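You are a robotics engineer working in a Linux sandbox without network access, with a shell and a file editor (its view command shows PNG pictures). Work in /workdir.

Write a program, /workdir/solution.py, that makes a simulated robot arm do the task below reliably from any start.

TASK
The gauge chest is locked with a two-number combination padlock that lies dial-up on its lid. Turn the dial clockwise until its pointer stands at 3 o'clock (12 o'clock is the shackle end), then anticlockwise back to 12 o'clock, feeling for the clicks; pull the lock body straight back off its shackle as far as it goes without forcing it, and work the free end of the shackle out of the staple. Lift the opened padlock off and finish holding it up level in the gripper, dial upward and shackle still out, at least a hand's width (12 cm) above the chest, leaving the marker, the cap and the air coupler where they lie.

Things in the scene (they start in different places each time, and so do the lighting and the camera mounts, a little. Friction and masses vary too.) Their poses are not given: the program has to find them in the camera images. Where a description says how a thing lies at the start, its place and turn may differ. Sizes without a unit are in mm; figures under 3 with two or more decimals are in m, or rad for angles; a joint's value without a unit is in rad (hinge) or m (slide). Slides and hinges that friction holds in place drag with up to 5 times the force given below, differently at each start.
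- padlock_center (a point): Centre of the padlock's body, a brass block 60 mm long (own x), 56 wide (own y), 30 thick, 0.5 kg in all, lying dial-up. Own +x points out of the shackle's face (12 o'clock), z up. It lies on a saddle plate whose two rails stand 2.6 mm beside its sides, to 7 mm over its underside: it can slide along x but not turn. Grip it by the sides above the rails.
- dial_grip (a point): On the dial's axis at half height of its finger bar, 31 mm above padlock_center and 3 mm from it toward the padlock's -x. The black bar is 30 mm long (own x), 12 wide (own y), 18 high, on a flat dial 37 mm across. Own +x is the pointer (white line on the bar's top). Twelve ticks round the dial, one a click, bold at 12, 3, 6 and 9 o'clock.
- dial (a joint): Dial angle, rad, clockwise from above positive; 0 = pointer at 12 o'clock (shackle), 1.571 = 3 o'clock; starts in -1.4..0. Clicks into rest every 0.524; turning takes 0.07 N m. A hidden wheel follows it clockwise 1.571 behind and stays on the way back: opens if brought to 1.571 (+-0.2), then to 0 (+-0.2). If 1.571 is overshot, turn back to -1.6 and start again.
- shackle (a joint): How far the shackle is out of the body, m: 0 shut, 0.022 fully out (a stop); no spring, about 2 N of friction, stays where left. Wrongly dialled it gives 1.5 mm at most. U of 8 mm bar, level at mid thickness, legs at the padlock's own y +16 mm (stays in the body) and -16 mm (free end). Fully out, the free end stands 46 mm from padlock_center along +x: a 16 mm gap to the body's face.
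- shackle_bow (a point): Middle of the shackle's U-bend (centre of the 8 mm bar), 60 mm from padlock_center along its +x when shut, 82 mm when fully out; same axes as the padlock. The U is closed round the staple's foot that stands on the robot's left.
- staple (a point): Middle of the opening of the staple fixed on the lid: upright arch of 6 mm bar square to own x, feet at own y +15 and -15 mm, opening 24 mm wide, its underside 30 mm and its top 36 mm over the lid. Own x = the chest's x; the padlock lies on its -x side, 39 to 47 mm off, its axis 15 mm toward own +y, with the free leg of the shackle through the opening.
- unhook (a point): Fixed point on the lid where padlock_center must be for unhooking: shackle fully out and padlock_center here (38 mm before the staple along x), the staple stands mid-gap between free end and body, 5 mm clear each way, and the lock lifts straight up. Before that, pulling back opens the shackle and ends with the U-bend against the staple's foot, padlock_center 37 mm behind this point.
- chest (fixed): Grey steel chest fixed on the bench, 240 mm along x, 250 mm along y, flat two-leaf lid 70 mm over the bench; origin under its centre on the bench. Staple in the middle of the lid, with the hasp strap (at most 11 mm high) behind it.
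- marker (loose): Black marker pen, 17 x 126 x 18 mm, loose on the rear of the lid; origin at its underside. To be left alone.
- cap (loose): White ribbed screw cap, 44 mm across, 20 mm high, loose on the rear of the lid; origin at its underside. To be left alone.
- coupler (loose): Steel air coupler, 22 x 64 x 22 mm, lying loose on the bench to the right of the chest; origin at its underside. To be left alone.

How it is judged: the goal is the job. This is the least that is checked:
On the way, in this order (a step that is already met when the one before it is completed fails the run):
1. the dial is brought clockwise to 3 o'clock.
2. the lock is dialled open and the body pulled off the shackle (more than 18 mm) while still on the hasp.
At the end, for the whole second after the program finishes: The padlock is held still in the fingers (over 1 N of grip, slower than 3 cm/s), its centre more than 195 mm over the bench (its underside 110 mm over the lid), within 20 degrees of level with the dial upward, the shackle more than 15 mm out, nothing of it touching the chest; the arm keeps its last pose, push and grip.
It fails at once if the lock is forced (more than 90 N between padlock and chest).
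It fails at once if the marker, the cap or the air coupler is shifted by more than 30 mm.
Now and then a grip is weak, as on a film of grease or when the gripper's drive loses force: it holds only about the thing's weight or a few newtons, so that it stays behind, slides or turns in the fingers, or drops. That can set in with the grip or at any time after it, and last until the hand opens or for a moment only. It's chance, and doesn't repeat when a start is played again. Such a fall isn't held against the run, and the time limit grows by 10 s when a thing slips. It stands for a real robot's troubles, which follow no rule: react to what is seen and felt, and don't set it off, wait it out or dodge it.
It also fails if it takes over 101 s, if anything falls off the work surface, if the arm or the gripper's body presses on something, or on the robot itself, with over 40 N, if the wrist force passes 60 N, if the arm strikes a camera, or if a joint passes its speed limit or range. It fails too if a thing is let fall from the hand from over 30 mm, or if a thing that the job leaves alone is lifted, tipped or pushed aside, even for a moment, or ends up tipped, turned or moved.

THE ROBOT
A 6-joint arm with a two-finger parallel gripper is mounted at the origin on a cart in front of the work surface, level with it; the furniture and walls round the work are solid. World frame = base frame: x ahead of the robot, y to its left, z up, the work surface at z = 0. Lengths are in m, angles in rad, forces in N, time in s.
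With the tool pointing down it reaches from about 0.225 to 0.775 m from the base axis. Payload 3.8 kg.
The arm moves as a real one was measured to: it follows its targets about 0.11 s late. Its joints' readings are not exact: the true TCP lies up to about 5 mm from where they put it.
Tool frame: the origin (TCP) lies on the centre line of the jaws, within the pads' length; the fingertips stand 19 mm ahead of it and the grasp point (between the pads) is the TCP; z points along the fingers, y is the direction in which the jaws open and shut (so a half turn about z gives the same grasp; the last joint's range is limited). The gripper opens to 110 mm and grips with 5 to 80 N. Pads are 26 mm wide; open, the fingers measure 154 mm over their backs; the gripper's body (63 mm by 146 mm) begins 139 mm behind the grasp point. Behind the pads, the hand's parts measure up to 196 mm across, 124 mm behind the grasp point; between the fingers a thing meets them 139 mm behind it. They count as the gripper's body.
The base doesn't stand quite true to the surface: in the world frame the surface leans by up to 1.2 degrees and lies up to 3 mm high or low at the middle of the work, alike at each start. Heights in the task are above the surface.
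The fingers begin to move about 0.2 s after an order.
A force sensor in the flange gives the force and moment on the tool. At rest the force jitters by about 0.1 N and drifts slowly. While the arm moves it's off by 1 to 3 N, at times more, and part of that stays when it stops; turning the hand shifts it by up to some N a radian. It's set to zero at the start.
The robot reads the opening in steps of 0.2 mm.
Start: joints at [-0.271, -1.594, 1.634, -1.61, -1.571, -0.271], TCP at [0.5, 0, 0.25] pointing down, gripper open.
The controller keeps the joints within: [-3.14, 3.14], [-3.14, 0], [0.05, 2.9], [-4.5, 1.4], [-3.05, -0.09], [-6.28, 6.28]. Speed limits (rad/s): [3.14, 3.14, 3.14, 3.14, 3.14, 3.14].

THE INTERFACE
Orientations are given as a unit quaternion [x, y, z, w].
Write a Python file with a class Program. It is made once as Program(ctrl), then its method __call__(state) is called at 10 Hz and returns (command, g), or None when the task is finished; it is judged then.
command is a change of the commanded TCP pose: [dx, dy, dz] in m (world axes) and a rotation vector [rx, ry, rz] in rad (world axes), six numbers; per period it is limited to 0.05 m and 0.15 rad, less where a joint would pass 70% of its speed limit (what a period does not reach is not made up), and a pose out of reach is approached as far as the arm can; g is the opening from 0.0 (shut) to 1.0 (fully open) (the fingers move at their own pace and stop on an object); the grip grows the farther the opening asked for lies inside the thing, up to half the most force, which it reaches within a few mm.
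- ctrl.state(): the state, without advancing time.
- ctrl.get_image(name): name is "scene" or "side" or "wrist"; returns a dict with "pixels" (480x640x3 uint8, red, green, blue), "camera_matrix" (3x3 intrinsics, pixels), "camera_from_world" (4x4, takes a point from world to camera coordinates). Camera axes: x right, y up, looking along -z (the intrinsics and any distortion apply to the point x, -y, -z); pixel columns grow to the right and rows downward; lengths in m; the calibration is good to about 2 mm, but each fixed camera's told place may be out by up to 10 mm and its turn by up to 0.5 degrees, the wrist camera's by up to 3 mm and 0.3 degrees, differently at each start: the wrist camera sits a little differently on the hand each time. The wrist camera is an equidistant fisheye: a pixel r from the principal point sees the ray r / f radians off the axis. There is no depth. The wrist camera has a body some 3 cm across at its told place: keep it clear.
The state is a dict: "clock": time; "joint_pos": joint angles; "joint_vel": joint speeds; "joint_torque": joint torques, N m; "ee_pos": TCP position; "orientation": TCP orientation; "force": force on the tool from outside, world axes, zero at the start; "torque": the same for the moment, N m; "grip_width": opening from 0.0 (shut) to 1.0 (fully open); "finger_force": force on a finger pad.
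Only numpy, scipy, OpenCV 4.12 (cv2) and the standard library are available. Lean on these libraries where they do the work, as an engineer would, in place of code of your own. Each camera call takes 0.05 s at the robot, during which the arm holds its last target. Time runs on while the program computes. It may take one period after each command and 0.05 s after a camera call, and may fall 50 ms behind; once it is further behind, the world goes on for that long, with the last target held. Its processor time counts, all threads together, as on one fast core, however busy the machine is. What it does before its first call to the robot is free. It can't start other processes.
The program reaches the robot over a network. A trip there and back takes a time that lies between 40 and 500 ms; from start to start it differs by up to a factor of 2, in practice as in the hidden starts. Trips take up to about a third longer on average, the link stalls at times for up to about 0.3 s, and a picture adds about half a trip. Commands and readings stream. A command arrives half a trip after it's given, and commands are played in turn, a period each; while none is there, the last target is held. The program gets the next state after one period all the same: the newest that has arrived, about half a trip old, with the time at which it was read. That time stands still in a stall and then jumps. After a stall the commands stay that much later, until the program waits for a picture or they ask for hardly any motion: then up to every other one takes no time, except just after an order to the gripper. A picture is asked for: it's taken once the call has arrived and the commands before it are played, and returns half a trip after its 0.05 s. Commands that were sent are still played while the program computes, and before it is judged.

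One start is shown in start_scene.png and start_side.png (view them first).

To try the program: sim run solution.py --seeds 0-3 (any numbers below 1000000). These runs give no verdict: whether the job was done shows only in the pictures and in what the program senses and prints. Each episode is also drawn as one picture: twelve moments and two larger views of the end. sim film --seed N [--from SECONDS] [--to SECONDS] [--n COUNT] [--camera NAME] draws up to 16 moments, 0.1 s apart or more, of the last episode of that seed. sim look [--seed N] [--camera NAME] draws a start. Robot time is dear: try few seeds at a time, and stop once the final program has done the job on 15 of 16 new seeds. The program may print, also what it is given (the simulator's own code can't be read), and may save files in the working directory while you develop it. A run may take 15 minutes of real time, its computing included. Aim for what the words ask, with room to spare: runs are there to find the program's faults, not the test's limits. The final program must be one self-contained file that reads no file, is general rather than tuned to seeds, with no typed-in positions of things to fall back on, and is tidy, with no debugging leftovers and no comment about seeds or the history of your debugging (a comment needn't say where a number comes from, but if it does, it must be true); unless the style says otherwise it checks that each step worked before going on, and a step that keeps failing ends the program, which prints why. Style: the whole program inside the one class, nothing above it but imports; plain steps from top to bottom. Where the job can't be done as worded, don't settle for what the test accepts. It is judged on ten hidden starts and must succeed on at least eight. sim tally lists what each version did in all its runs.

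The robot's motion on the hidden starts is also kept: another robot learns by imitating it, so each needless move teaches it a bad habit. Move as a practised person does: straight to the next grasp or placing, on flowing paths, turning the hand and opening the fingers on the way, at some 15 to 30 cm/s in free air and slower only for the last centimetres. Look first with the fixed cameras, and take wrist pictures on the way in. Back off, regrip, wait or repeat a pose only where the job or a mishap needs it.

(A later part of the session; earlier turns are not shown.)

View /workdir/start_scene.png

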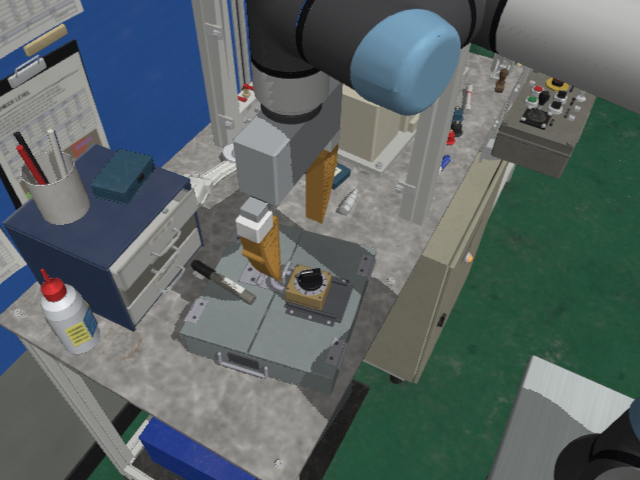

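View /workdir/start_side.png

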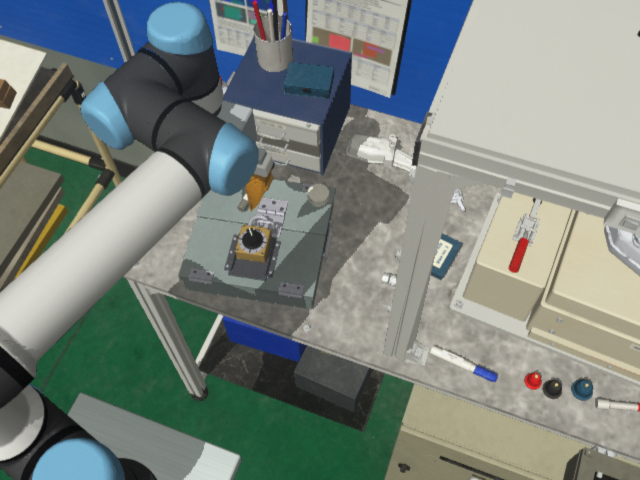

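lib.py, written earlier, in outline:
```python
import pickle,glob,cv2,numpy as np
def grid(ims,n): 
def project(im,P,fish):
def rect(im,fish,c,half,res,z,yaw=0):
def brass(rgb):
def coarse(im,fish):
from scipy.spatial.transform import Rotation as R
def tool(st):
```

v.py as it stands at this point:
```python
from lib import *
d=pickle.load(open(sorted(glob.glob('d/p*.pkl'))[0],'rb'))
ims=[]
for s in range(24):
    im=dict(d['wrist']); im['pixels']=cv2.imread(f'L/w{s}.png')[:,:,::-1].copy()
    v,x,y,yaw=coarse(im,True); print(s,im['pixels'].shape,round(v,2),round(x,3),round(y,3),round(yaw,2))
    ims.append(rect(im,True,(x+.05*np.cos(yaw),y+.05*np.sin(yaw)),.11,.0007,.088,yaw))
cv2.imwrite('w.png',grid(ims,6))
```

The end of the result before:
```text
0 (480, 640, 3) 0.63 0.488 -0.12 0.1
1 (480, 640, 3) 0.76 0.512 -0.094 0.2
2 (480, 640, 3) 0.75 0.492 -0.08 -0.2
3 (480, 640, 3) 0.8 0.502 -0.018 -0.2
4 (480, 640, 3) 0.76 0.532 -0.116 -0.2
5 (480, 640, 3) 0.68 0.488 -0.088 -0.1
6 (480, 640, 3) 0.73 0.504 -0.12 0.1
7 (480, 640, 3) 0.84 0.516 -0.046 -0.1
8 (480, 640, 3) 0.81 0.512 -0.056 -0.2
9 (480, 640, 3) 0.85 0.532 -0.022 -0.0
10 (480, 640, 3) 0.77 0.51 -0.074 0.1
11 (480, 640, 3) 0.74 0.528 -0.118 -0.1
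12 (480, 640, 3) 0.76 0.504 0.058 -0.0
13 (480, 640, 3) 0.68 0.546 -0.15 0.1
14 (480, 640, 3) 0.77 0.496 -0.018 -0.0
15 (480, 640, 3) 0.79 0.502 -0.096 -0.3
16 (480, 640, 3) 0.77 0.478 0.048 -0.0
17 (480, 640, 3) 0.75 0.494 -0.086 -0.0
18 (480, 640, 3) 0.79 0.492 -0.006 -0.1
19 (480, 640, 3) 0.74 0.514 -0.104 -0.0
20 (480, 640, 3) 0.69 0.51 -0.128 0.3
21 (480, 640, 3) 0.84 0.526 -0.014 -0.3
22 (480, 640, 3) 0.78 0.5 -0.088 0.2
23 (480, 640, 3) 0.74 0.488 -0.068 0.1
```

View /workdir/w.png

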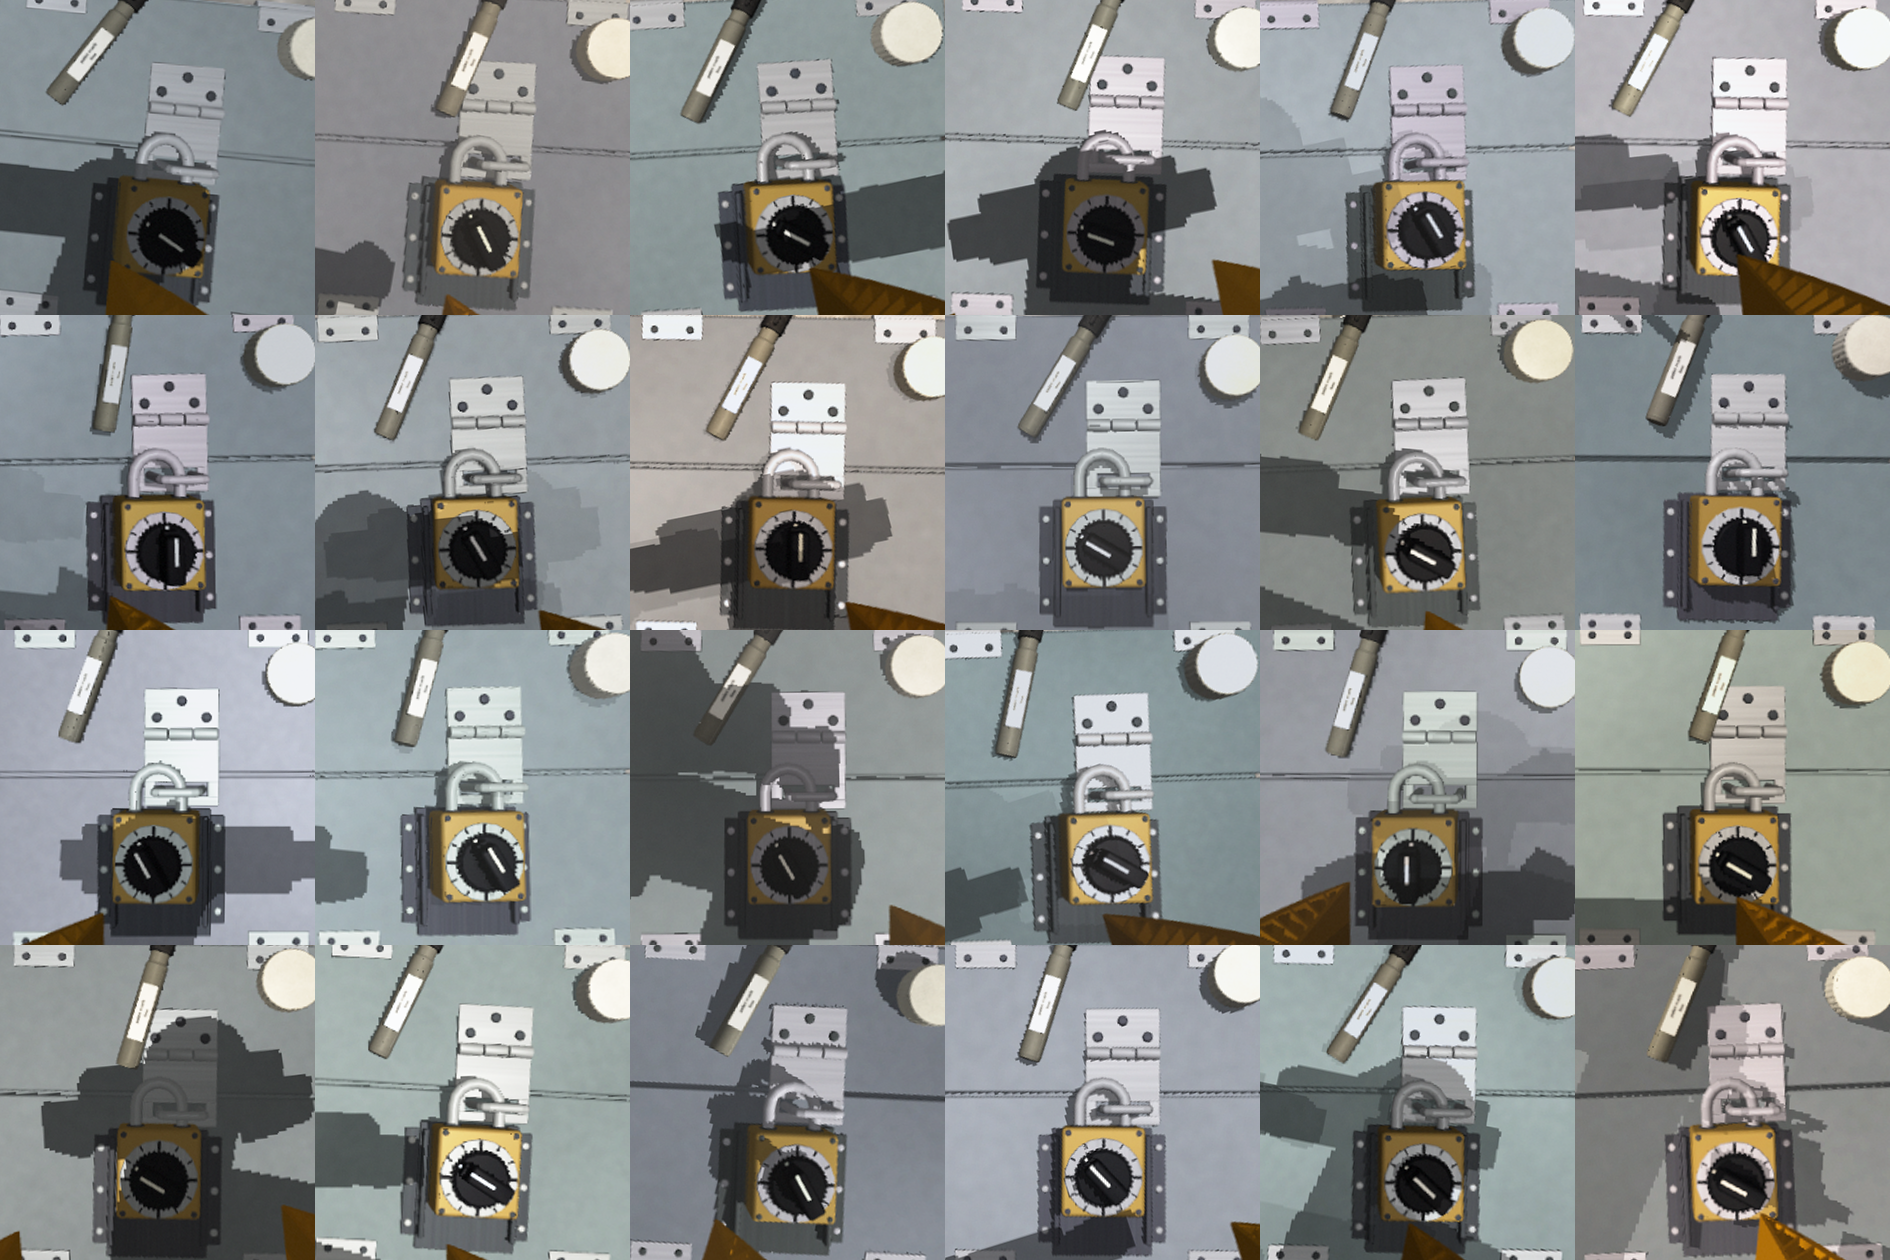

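```bash
cd /workdir; cat > vis.py <<'E'
import cv2
import numpy as np
from scipy.ndimage import map_coordinates
from scipy.optimize import least_squares
from scipy.spatial.transform import Rotation
class V:
    TIP=.019; RING=.026; SCREW=(.026,.024); SR=.002; TIPY=.0555
    @staticmethod
    def project(view, points):
        T, K = view["camera_from_world"], view["camera_matrix"]
        c = (points @ T[:3, :3].T + T[:3, 3]) * [1, -1, -1]
        r = np.maximum(np.hypot(c[..., 0], c[..., 1]), 1e-9)
        scale = np.arctan2(r, c[..., 2]) / r if view["fisheye"] else 1 / c[..., 2]
        return c[..., :2] * scale[..., None] * K[0, 0] + K[:2, 2]
    @staticmethod
    def place(pose,x,y,z=0.):
        c,s=np.cos(pose[3]),np.sin(pose[3])
        return np.stack(np.broadcast_arrays(pose[0]+c*x-s*y,pose[1]+s*x+c*y,pose[2]+z),-1)
    def sample(self,view,channel,points):
        uv=self.project(view,points)
        return map_coordinates(channel,[uv[...,1],uv[...,0]],order=1,mode='nearest')
    def edges(self,view,channel,points,normals,reach):
        t=np.linspace(-reach,reach,21)
        prof=self.sample(view,channel,points[:,None]+normals[:,None]*t[:,None])
        rise=np.diff(prof,axis=1); 
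        w=np.maximum(rise-.4*rise.max(1,keepdims=True),0)+1e-9
        at=w@((t[1:]+t[:-1])/2)/w.sum(1)
        return self.project(view,points+normals*at[:,None]), prof[:,0],prof[:,-1]
    def chroma(self,view):
        l=np.log(view['pixels'].astype('f4')+4); return l[...,0]-l[...,2], l[...,0]-l[...,1], l[...,1]
    def outline(self,pose,screws,dims=None):
        RING,sx,sy,sr=dims if dims is not None else (self.RING,*self.SCREW,self.SR)
        circles=[(0,0,RING,60)]+[(.003+a*sx,b*sy,sr,10) for a in(1,-1) for b in (1,-1)]*screws
        P=[];N=[]
        for x,y,r,n in circles:
            a=(np.arange(n)+.5)*2*np.pi/n
            P.append(self.place(pose,x+r*np.cos(a),y+r*np.sin(a))); N.append(self.place([0,0,0,pose[3]],np.cos(a),np.sin(a)))
        return np.vstack(P),np.vstack(N)
    def meas(self,view,ch,pose,screws,reach):
        warm,red,_=ch
        P,N=self.outline(pose,screws); uv,a,b=self.edges(view,warm,P,N,reach)
        ok=(b-a>.25)&(self.sample(view,red,P+N*reach)<.32)
        n=self.project(view,P+N*.001)-self.project(view,P); n/=np.linalg.norm(n,axis=1,keepdims=True)
        return uv,n,ok
    def fit(self,view,pose):
        ch=self.chroma(view); pose=np.array(pose,float)
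        for screws,reach in((0,.005),(0,.002),(1,.0015),(1,.0012)):
            if screws and reach==.0015:
                yaws=pose[3]+np.arange(-.3,.3,.01); sc=[]
                for y in yaws:
                    P,N=self.outline([*pose[:3],y],1); P,N=P[60:],N[60:]
                    sc.append(np.mean(self.sample(view,ch[0],P+N*.0008)-self.sample(view,ch[0],P-N*.001)))
                pose[3]=yaws[np.argmax(sc)]
            uv,n,ok=self.meas(view,ch,pose,screws,reach); p0=pose.copy()
            f=lambda p: np.r_[((self.project(view,self.outline(p,screws)[0])-uv)*n).sum(1)[ok],(p-p0)*[0,0,100,1]]
            r=least_squares(f,pose,loss='soft_l1',f_scale=.3,x_scale=[.001,.001,.003,.03]); pose=r.x
        return pose,ok[:60].sum(),ok[60:].sum(),np.sqrt(np.mean(r.fun**2)),(uv,n,ok)
    def mount(self,view,tool):
        v=dict(view,camera_from_world=view['camera_from_world']@tool)
        rgb=view['pixels'].astype('f4'); orange=rgb@np.float32([1,-1.3,-.3])
        u=np.linspace(-.010,.010,15); w=np.linspace(.002,.014,15)
        P=[];N=[]
        for s in (1,-1):
            P+=[np.c_[u,0*u+s*self.TIPY,0*u+self.TIP],np.c_[-.013+self.SL*w,s*(self.TIPY+w),0*w+self.TIP]]
            N+=[np.tile([0,s,0],(15,1)),np.tile([.93,-s*.37,0],(15,1))]
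        P,N=np.vstack(P),np.vstack(N); d=np.zeros(3)
        for reach in(.005,.002,.0012):
            uv,a,b=self.edges(v,orange,P+d,N,reach)
            n=self.project(v,P+N*.001)-self.project(v,P); n/=np.linalg.norm(n,axis=1,keepdims=True)
            r=least_squares(lambda d:((self.project(v,P+d)-uv)*n).sum(1),d,loss='cauchy',f_scale=.3,x_scale=.001); d=r.x
        return d,r.fun
    SL=.39
E
cat > v.py <<'E'
from lib import *
from vis import *
import time
np.set_printoptions(suppress=True,precision=2,linewidth=170)
v=V()
d=pickle.load(open(sorted(glob.glob('d/p*.pkl'))[0],'rb'))
ds=[];rs=[]
for s in range(24):
    im=dict(d['wrist'],fisheye=True); im['pixels']=cv2.imread(f'L/w{s}.png')[:,:,::-1].copy()
    _,x,y,yaw=coarse(im,True); t=time.time()
    m,r=v.mount(im,tool(d['st'])); ds.append(m); rs.append(r)
    S=np.eye(4);S[:3,3]=tool(d['st'])[:3,:3]@m; im['camera_from_world']=im['camera_from_world']@S
    p,a,b,e,_=v.fit(im,[x,y,.103,yaw]); print(s,m*1e3,round(r.std(),2),p*1e3,a,b,round(e,2),round(time.time()-t,3))
print(np.mean(ds,0)*1e3,np.std(ds,0)*1e3); print(np.median(rs,0).reshape(4,15))
Q=[pickle.load(open(f,'rb')) for f in sorted(glob.glob('d/q*.pkl'))]
allm=[];p0=[]
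for k,q in enumerate(Q):
    m,r=v.mount(dict(q[0][0],fisheye=True),tool(q[0][1])); print(m*1e3)
    for e in q:
        im=dict(e[0],fisheye=True);S=np.eye(4);S[:3,3]=tool(e[1])[:3,:3]@m; im['camera_from_world']=im['camera_from_world']@S
        p,a,b,er,me=v.fit(im,[*q[1][2][:2],.103,q[1][3]]); print('  ',p*1e3,a,b,round(er,2)); allm.append((k,im,me))
    p0.append(p)
def f(x):
    return np.concatenate([((v.project(im,v.outline(x[4+4*k:8+4*k],1,x[:4])[0])-uv)*n).sum(1)[ok] for k,im,(uv,n,ok) in allm])
r=least_squares(f,np.r_[.026,.026,.024,.002,np.ravel(p0)],loss='soft_l1',f_scale=.3,x_scale=.001); print(r.x.reshape(-1,4)*1e3,r.fun.std())
E
python3 v.py
```

```text
0 [ 2.34 -0.77 -0.75] 0.27 [ 491.38 -118.97  106.49    4.77] 52 28 0.29 0.099
1 [ 1.91  1.85 -0.29] 0.18 [513.   -97.41 104.25 141.44] 56 39 0.28 0.089
2 [ 2.75 -0.76  0.58] 0.28 [ 495.1   -79.41  105.29 -149.43] 54 40 0.3 0.103
3 [ 0.46 -0.1  -1.32] 0.18 [ 503.05  -18.64  104.33 -239.99] 56 40 0.31 0.107
4 [-0.13 -0.23  2.31] 0.28 [ 532.12 -116.47  103.89 -182.81] 56 39 0.31 0.097
5 [-1.79 -0.89  1.46] 0.3 [ 484.62  -87.38  104.91 -125.22] 50 29 0.32 0.099
6 [ 0.82 -0.99 -2.09] 0.23 [ 505.01 -117.92  105.    115.41] 52 39 0.31 0.095
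7 [ 0.92  0.45 -0.76] 0.25 [516.49 -47.33 103.85 -75.09] 56 40 0.34 0.094
8 [ 1.3   0.67 -0.47] 0.25 [ 512.63  -57.27  105.29 -221.99] 56 39 0.29 0.107
9 [ 0.23 -1.49 -0.53] 0.17 [531.98 -20.62 103.33  10.96] 56 40 0.31 0.1
10 [2.26 1.82 1.48] 0.17 [510.29 -77.37 104.36 144.7 ] 56 40 0.34 0.094
11 [ 3.01 -1.42  1.12] 0.16 [ 531.74 -116.57  106.02 -112.22] 55 40 0.29 0.104
12 [-0.43  0.25 -1.86] 0.15 [504.16  57.19 104.53  -5.8 ] 56 39 0.3 0.098
13 [ 0.38 -1.91 -1.09] 0.18 [ 547.24 -148.85  105.36  116.5 ] 53 37 0.29 0.088
14 [ 1.77 -0.69 -0.39] 0.18 [497.94 -17.92 104.05   7.09] 56 40 0.3 0.092
15 [ 0.46  2.66 -1.75] 0.17 [ 501.79  -98.31  104.57 -273.04] 56 38 0.32 0.094
16 [ 2.31  0.19 -1.28] 0.15 [479.94  48.13 104.24   7.96] 56 39 0.29 0.096
17 [-1.37  0.21 -1.81] 0.28 [493.45 -85.27 105.07  -4.14] 54 39 0.32 0.08
18 [ 2.34 -0.55 -1.89] 0.25 [ 495.49   -5.78  104.57 -112.55] 56 40 0.31 0.082
19 [0.91 1.38 0.15] 0.37 [ 515.15 -105.3   104.24  -54.96] 55 40 0.35 0.085
20 [ 0.71 -0.2  -1.04] 0.19 [ 509.92 -128.84  104.99  261.95] 55 39 0.32 0.093
21 [-0.58 -0.59 -0.79] 0.14 [ 525.92  -12.97  103.53 -310.03] 56 40 0.31 0.095
22 [ 1.46 -0.71  1.18] 0.24 [500.46 -88.38 105.4  186.62] 55 39 0.27 0.096
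23 [ 1.49 -0.59 -2.31] 0.18 [490.57 -66.19 105.83 134.44] 56 38 0.31 0.103
[ 0.98 -0.1  -0.51] [1.24 1.1  1.25]
[[-0.01 -0.06  0.   -0.05 -0.06 -0.11 -0.02 -0.01 -0.01 -0.04  0.01  0.    0.05  0.06  0.11]
 [ 0.01 -0.08  0.02 -0.1   0.01 -0.03  0.03 -0.05  0.02 -0.02  0.01 -0.02  0.02 -0.01  0.08]
 [-0.08 -0.05 -0.08 -0.    0.    0.06  0.02  0.   -0.03 -0.03  0.06  0.01  0.1   0.08 -0.05]
 [ 0.2   0.19  0.16  0.11 -0.02  0.1   0.1   0.06  0.01  0.04 -0.13 -0.08 -0.14 -0.12 -0.2 ]]
[ 0.46 -0.09 -1.31]
   [ 503.04  -18.65  104.27 -240.25] 56 40 0.3
   [ 503.57  -18.64  104.71 -239.47] 56 40 0.31
   [ 503.69  -18.98  104.98 -242.97] 46 37 0.38
   [ 503.66  -18.75  104.98 -240.14] 54 40 0.42
[ 2.69 -0.78  0.53]
   [ 495.03  -79.39  105.24 -149.43] 54 40 0.29
   [ 496.37  -79.07  104.81 -151.52] 55 40 0.36
   [ 496.64  -79.27  105.1  -152.19] 49 40 0.39
   [ 496.42  -78.97  105.01 -152.02] 54 40 0.42
[-1.39 -0.75 -0.67]
   [ 487.65 -118.98  106.61    4.61] 51 28 0.29
   [ 489.05 -119.85  105.2     5.17] 55 39 0.37
   [ 490.42 -122.53  105.65    6.45] 49 39 0.38
   [ 489.23 -120.07  105.72    9.1 ] 54 39 0.43
[ 1.91  1.86 -0.26]
   [513.   -97.4  104.33 141.25] 56 39 0.29
   [514.53 -96.85 105.15 140.62] 55 40 0.3
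   [514.73 -97.22 105.12 137.78] 47 35 0.39
   [514.57 -96.97 105.12 139.88] 54 40 0.39
[[  25.9    26.18   23.61    1.82]
 [ 503.85  -18.76  105.83 -239.43]
 [ 496.71  -79.11  106.06 -150.79]
 [ 489.73 -120.04  107.38    8.36]
 [ 514.77  -96.89  106.07  141.67]] 0.8668282507019237
```

```bash
cd /workdir; python3 - <<'E'
s=open('vis.py').read()
s=s.replace("""d=np.zeros(3)
        for reach in(.005,.002,.0012):""","""g=np.arange(-.005,.0051,.0005); G=np.stack(np.meshgrid(g,g,[0]),-1).reshape(-1,1,3); red=self.chroma(v)[1].clip(.1,.4)
        d=G[np.argmax((self.sample(v,red,P+G+N*.001)-self.sample(v,red,P+G-N*.001)).sum(1)),0]
        for reach in(.0015,.0012):""").replace("-.013+self","-.0134+self").replace("SCREW=(.026,.024); SR=.002","SCREW=(.0262,.0237); SR=.0018")
open('vis.py','w').write(s)
E
cat >> v.py <<'E'
print('rivets')
from scipy.ndimage import gaussian_filter as gf
ims=[]
for k,q in enumerate(Q):
    vs=[a[1] for a in allm if a[0]==k]; p=p0[k]
    for z in (-.030,.0,.025):
        r=np.mean([rect(im,True,p[:2],.075,.00025,p[2]+z,p[3]) for im in (vs[0],vs[2],vs[3])],0).astype('u1'); r=cv2.convertScaleAbs(r,alpha=1.5); r[20::40,::3]=255; r[::3,20::40]=255; ims.append(r)
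    for sx in (.021,-.009,-.039):
        out=[]
        for sy in (.042,-.042):
            uvs=[]
            for im in vs:
                g=np.arange(-.012,.012,.0002);X,Y=np.meshgrid(g+sx,g*.4+sy,indexing='ij'); P=v.place(p,X,Y,-.03); L=v.chroma(im)[2]; dog=gf(L,1.5)-gf(L,3.5)
                uvs.append(v.project(im,P.reshape(-1,3)[np.argmax(v.sample(im,dog,P))]))
            r=least_squares(lambda x:np.concatenate([v.project(im,v.place(p,*x))-uv for im,uv in zip(vs,uvs)]),[sx,sy,-.03],loss='cauchy',x_scale=.001); out.append(np.r_[r.x*1e3,r.fun.std()])
        print(k,*out)
cv2.imwrite('w.png',grid(ims[3:],3))
E
python3 v.py
```

View /workdir/w.png

```text
0 [ 2.71 -0.78 -0.77] 0.27 [ 491.63 -119.12  105.83    9.82] 52 34 0.24 0.119
1 [ 2.32  1.84 -0.21] 0.18 [513.45 -97.32 104.53 142.43] 56 40 0.2 0.088
2 [ 3.15 -0.76  0.58] 0.28 [ 495.56  -79.34  105.57 -148.78] 54 40 0.2 0.115
3 [ 0.86 -0.1  -1.28] 0.19 [ 503.51  -18.62  104.65 -238.31] 56 40 0.18 0.147
4 [ 0.28 -0.24  2.26] 0.28 [ 532.59 -116.34  104.1  -181.75] 56 40 0.23 0.13
5 [-1.4  -0.89  1.43] 0.3 [ 485.1   -87.25  105.28 -126.06] 50 30 0.22 0.125
6 [ 1.2  -1.01 -2.13] 0.23 [ 505.42 -117.84  105.11  114.99] 53 40 0.19 0.136
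7 [ 1.33  0.44 -0.73] 0.25 [517.   -47.27 104.3  -75.06] 56 40 0.23 0.18
8 [ 1.69  0.66 -0.52] 0.25 [ 513.08  -57.2   105.53 -220.2 ] 56 40 0.18 0.133
9 [ 0.62 -1.49 -0.57] 0.17 [532.44 -20.59 103.82  11.92] 56 40 0.19 0.179
10 [2.67 1.82 1.5 ] 0.18 [510.73 -77.34 104.53 146.84] 56 40 0.21 0.191
11 [ 3.41 -1.43  1.12] 0.17 [ 532.15 -116.52  106.15 -112.11] 55 40 0.2 0.196
12 [-0.02  0.25 -1.82] 0.15 [504.62  57.13 104.7   -8.54] 56 40 0.19 0.194
13 [ 0.78 -1.9  -1.06] 0.17 [ 547.65 -148.8   105.35  116.69] 53 40 0.22 0.161
14 [ 2.17 -0.68 -0.38] 0.18 [498.43 -17.9  104.4    5.97] 56 40 0.19 0.182
15 [ 0.87  2.67 -1.71] 0.18 [ 502.25  -98.25  104.74 -270.26] 56 40 0.22 0.087
16 [ 2.72  0.2  -1.23] 0.16 [480.42  48.07 104.48   5.03] 56 40 0.18 0.092
17 [-0.97  0.2  -1.74] 0.28 [493.91 -85.21 105.31   0.07] 54 40 0.21 0.086
18 [ 2.75 -0.56 -1.81] 0.24 [ 495.99   -5.77  105.08 -111.94] 56 40 0.19 0.113
19 [1.32 1.38 0.15] 0.36 [ 515.68 -105.12  104.84  -54.09] 55 40 0.23 0.128
20 [ 1.11 -0.21 -1.04] 0.19 [ 510.35 -128.75  105.12  263.45] 55 40 0.23 0.099
21 [-0.18 -0.59 -0.78] 0.15 [ 526.39  -12.96  103.94 -309.09] 56 40 0.17 0.112
22 [ 1.85 -0.71  1.14] 0.24 [500.86 -88.38 105.41 188.74] 55 40 0.18 0.153
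23 [ 1.89 -0.58 -2.27] 0.18 [491.05 -66.16 106.14 134.68] 56 37 0.19 0.124
[ 1.38 -0.1  -0.5 ] [1.24 1.1  1.23]
[[-0.02 -0.04 -0.02 -0.07 -0.07 -0.04 -0.04  0.02 -0.03 -0.01  0.   -0.    0.09  0.08  0.08]
 [ 0.   -0.08  0.02 -0.08 -0.01 -0.01  0.03 -0.05 -0.02 -0.01  0.01 -0.02  0.01  0.02  0.09]
 [-0.09 -0.04 -0.11 -0.03  0.01  0.03  0.03  0.03 -0.04  0.01  0.04  0.07  0.06  0.09 -0.01]
 [ 0.2   0.19  0.17  0.11  0.03  0.07  0.06  0.04 -0.    0.03 -0.12 -0.08 -0.15 -0.14 -0.19]]
[ 0.85 -0.09 -1.29]
   [ 503.5   -18.63  104.6  -238.68] 56 40 0.18
   [ 504.03  -18.74  105.03 -239.5 ] 56 40 0.16
   [ 504.1   -18.77  105.19 -238.95] 46 38 0.24
   [ 504.15  -18.85  105.27 -240.15] 54 40 0.24
[ 3.1  -0.78  0.55]
   [ 495.51  -79.33  105.53 -148.49] 53 40 0.19
   [ 496.86  -79.15  105.11 -152.17] 55 40 0.22
   [ 497.07  -79.06  105.35 -149.56] 48 39 0.23
   [ 496.94  -79.08  105.29 -150.99] 54 40 0.23
[ 2.73 -0.8  -0.76]
   [ 491.65 -119.09  105.85    9.84] 51 34 0.25
   [ 493.3  -119.37  105.57    7.  ] 55 40 0.22
   [ 493.29 -119.47  105.71    9.  ] 49 40 0.21
   [ 493.42 -119.61  105.82    8.54] 54 39 0.22
[ 2.31  1.85 -0.22]
   [513.46 -97.3  104.58 142.46] 56 40 0.2
   [515.   -96.74 105.4  140.92] 55 40 0.18
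   [515.04 -96.78 105.58 142.84] 47 34 0.24
   [515.06 -96.86 105.37 140.77] 54 40 0.24
[[  26.03   26.32   23.7     1.85]
 [ 503.88  -18.76  104.65 -239.32]
 [ 496.78  -79.11  105.02 -150.71]
 [ 493.08 -119.52  105.15    8.52]
 [ 514.81  -96.87  105.02  141.92]] 0.5337083587836305
rivets
0 [ 20.58  41.31 -32.55   0.24] [ 22.43 -39.98 -25.33   3.02]
0 [ -9.95  41.09 -33.85   0.07] [-10.89 -42.02 -38.87   5.79]
0 [-40.08  41.01 -32.34   0.27] [-39.84 -41.5  -32.35   0.16]
1 [ 16.69  40.93 -32.     0.55] [ 17.23 -41.72 -30.96   4.12]
1 [-12.86  40.47 -29.72   0.58] [-12.68 -42.78 -31.24   6.61]
1 [-43.79  40.41 -31.34   0.38] [-42.74 -41.81 -30.03   3.82]
2 [ 15.08  40.75 -32.89   0.59] [ 16.05 -41.22 -29.02   0.94]
2 [-15.32  40.73 -33.75   0.64] [-16.16 -42.15 -33.94   0.5 ]
2 [-45.19  40.7  -31.66   0.42] [-45.85 -41.8  -32.73   0.66]
3 [ 19.41  40.88 -28.82   0.6 ] [ 19.73 -41.12 -30.23   0.57]
3 [-11.31  41.21 -32.65   0.69] [-15.71 -43.12 -45.78   4.75]
3 [-40.67  41.14 -29.79   0.46] [-42.13 -41.87 -33.66   0.38]
```

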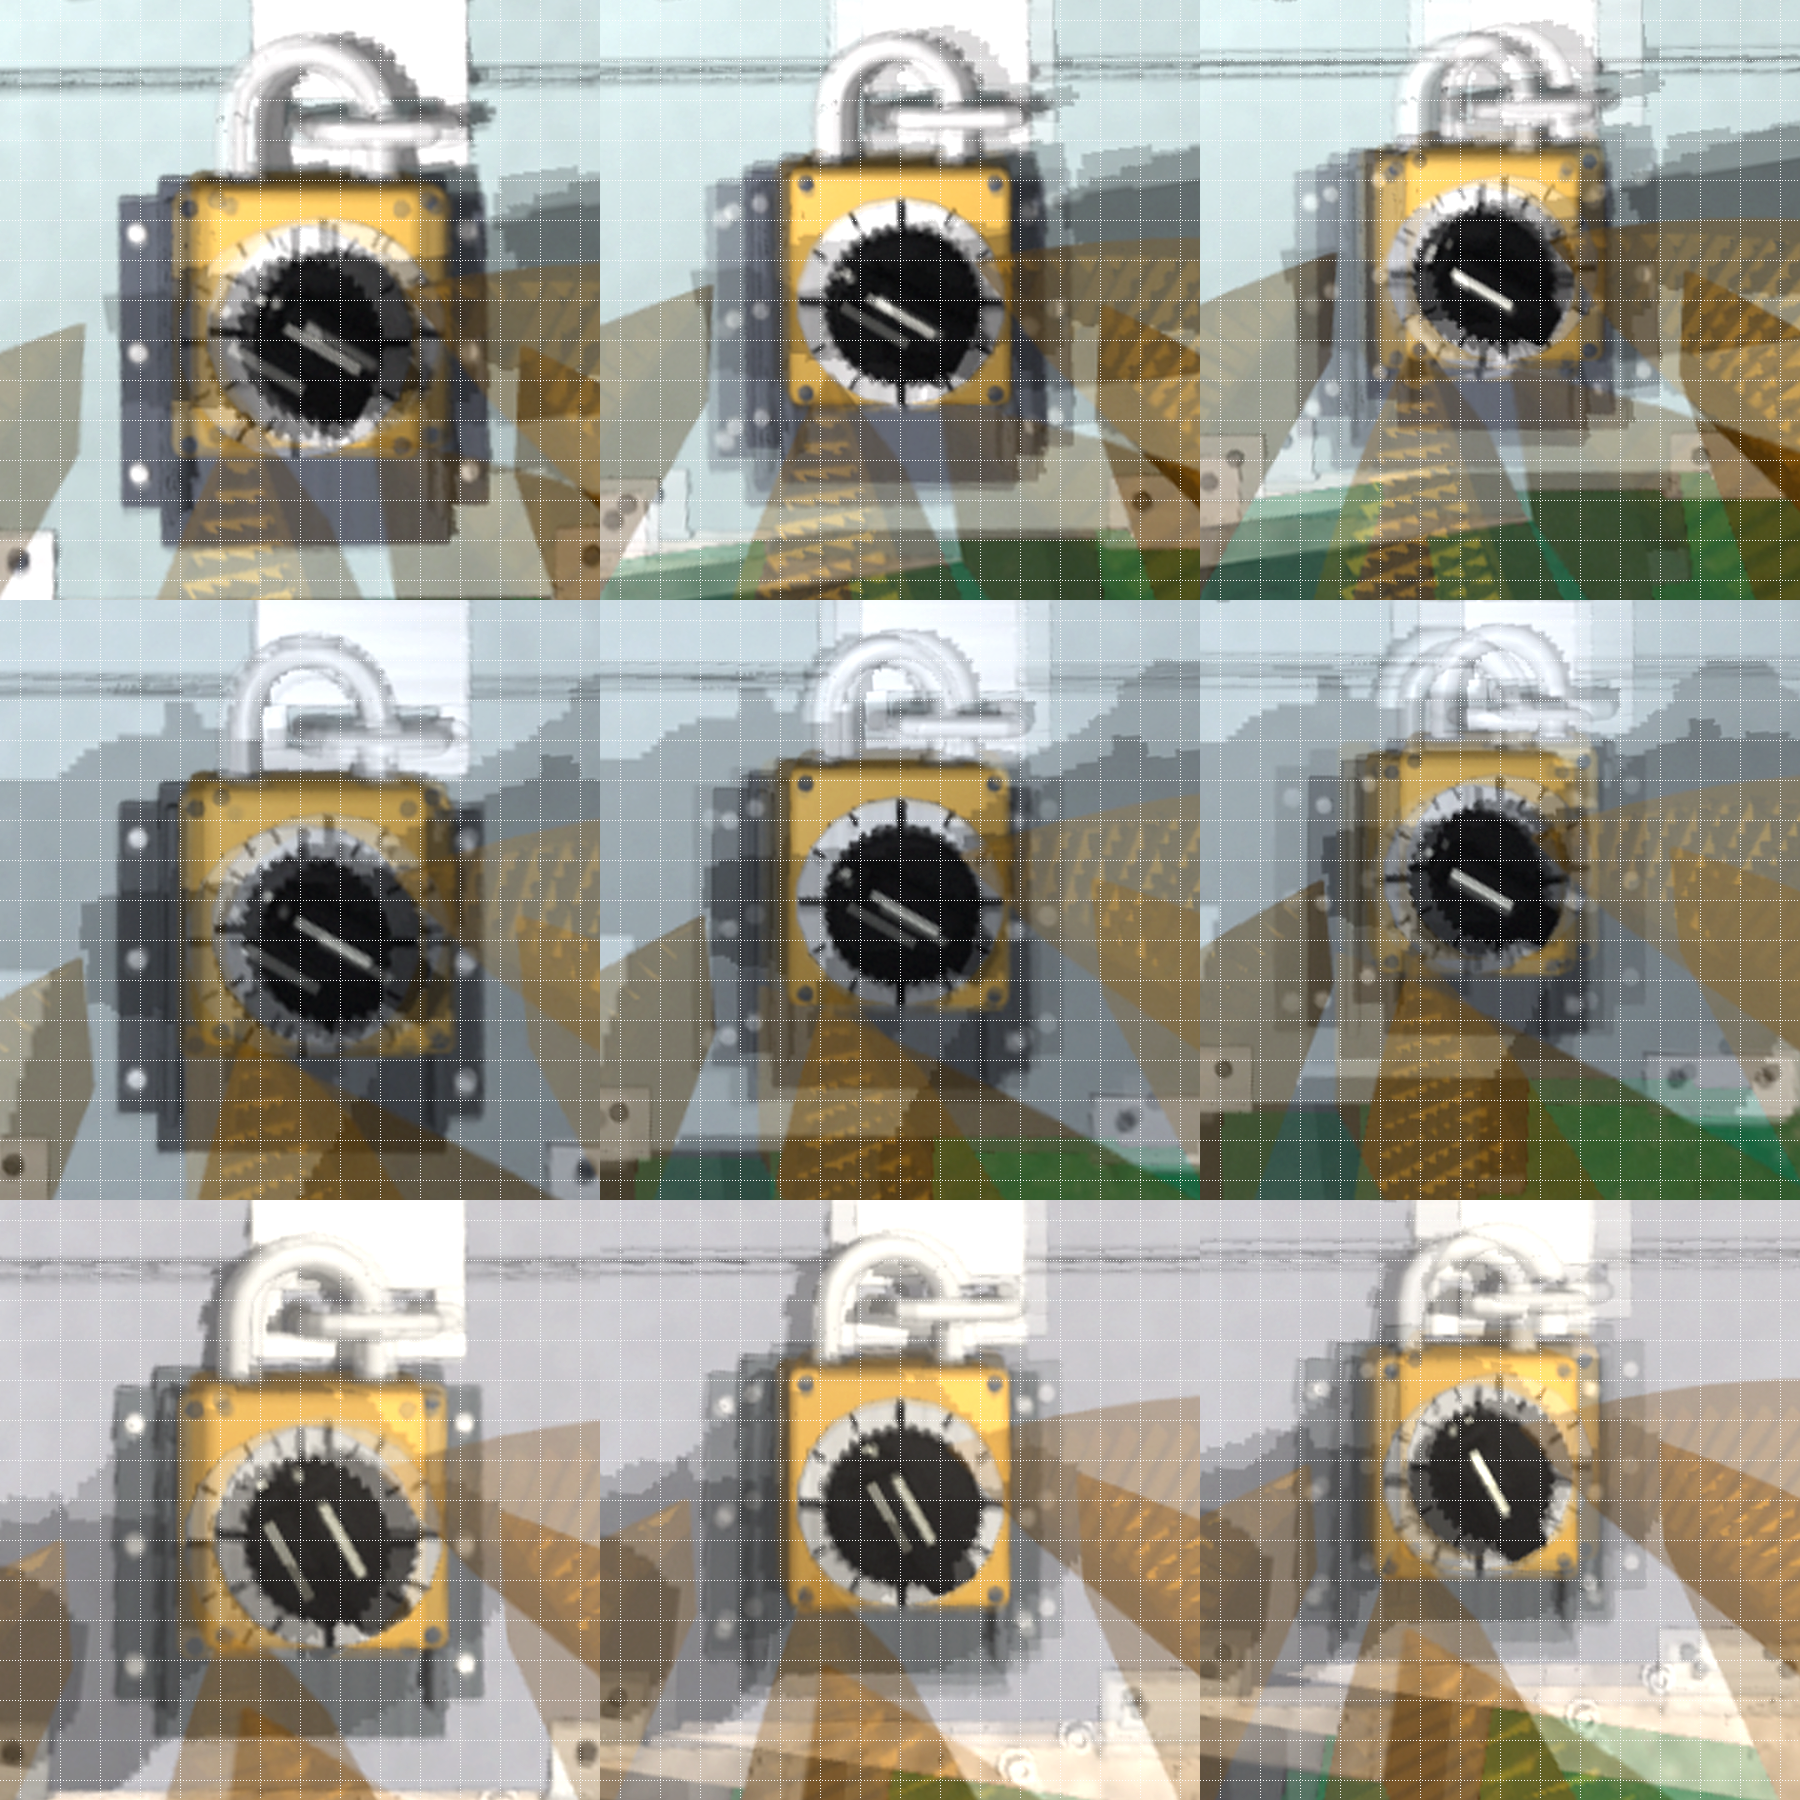

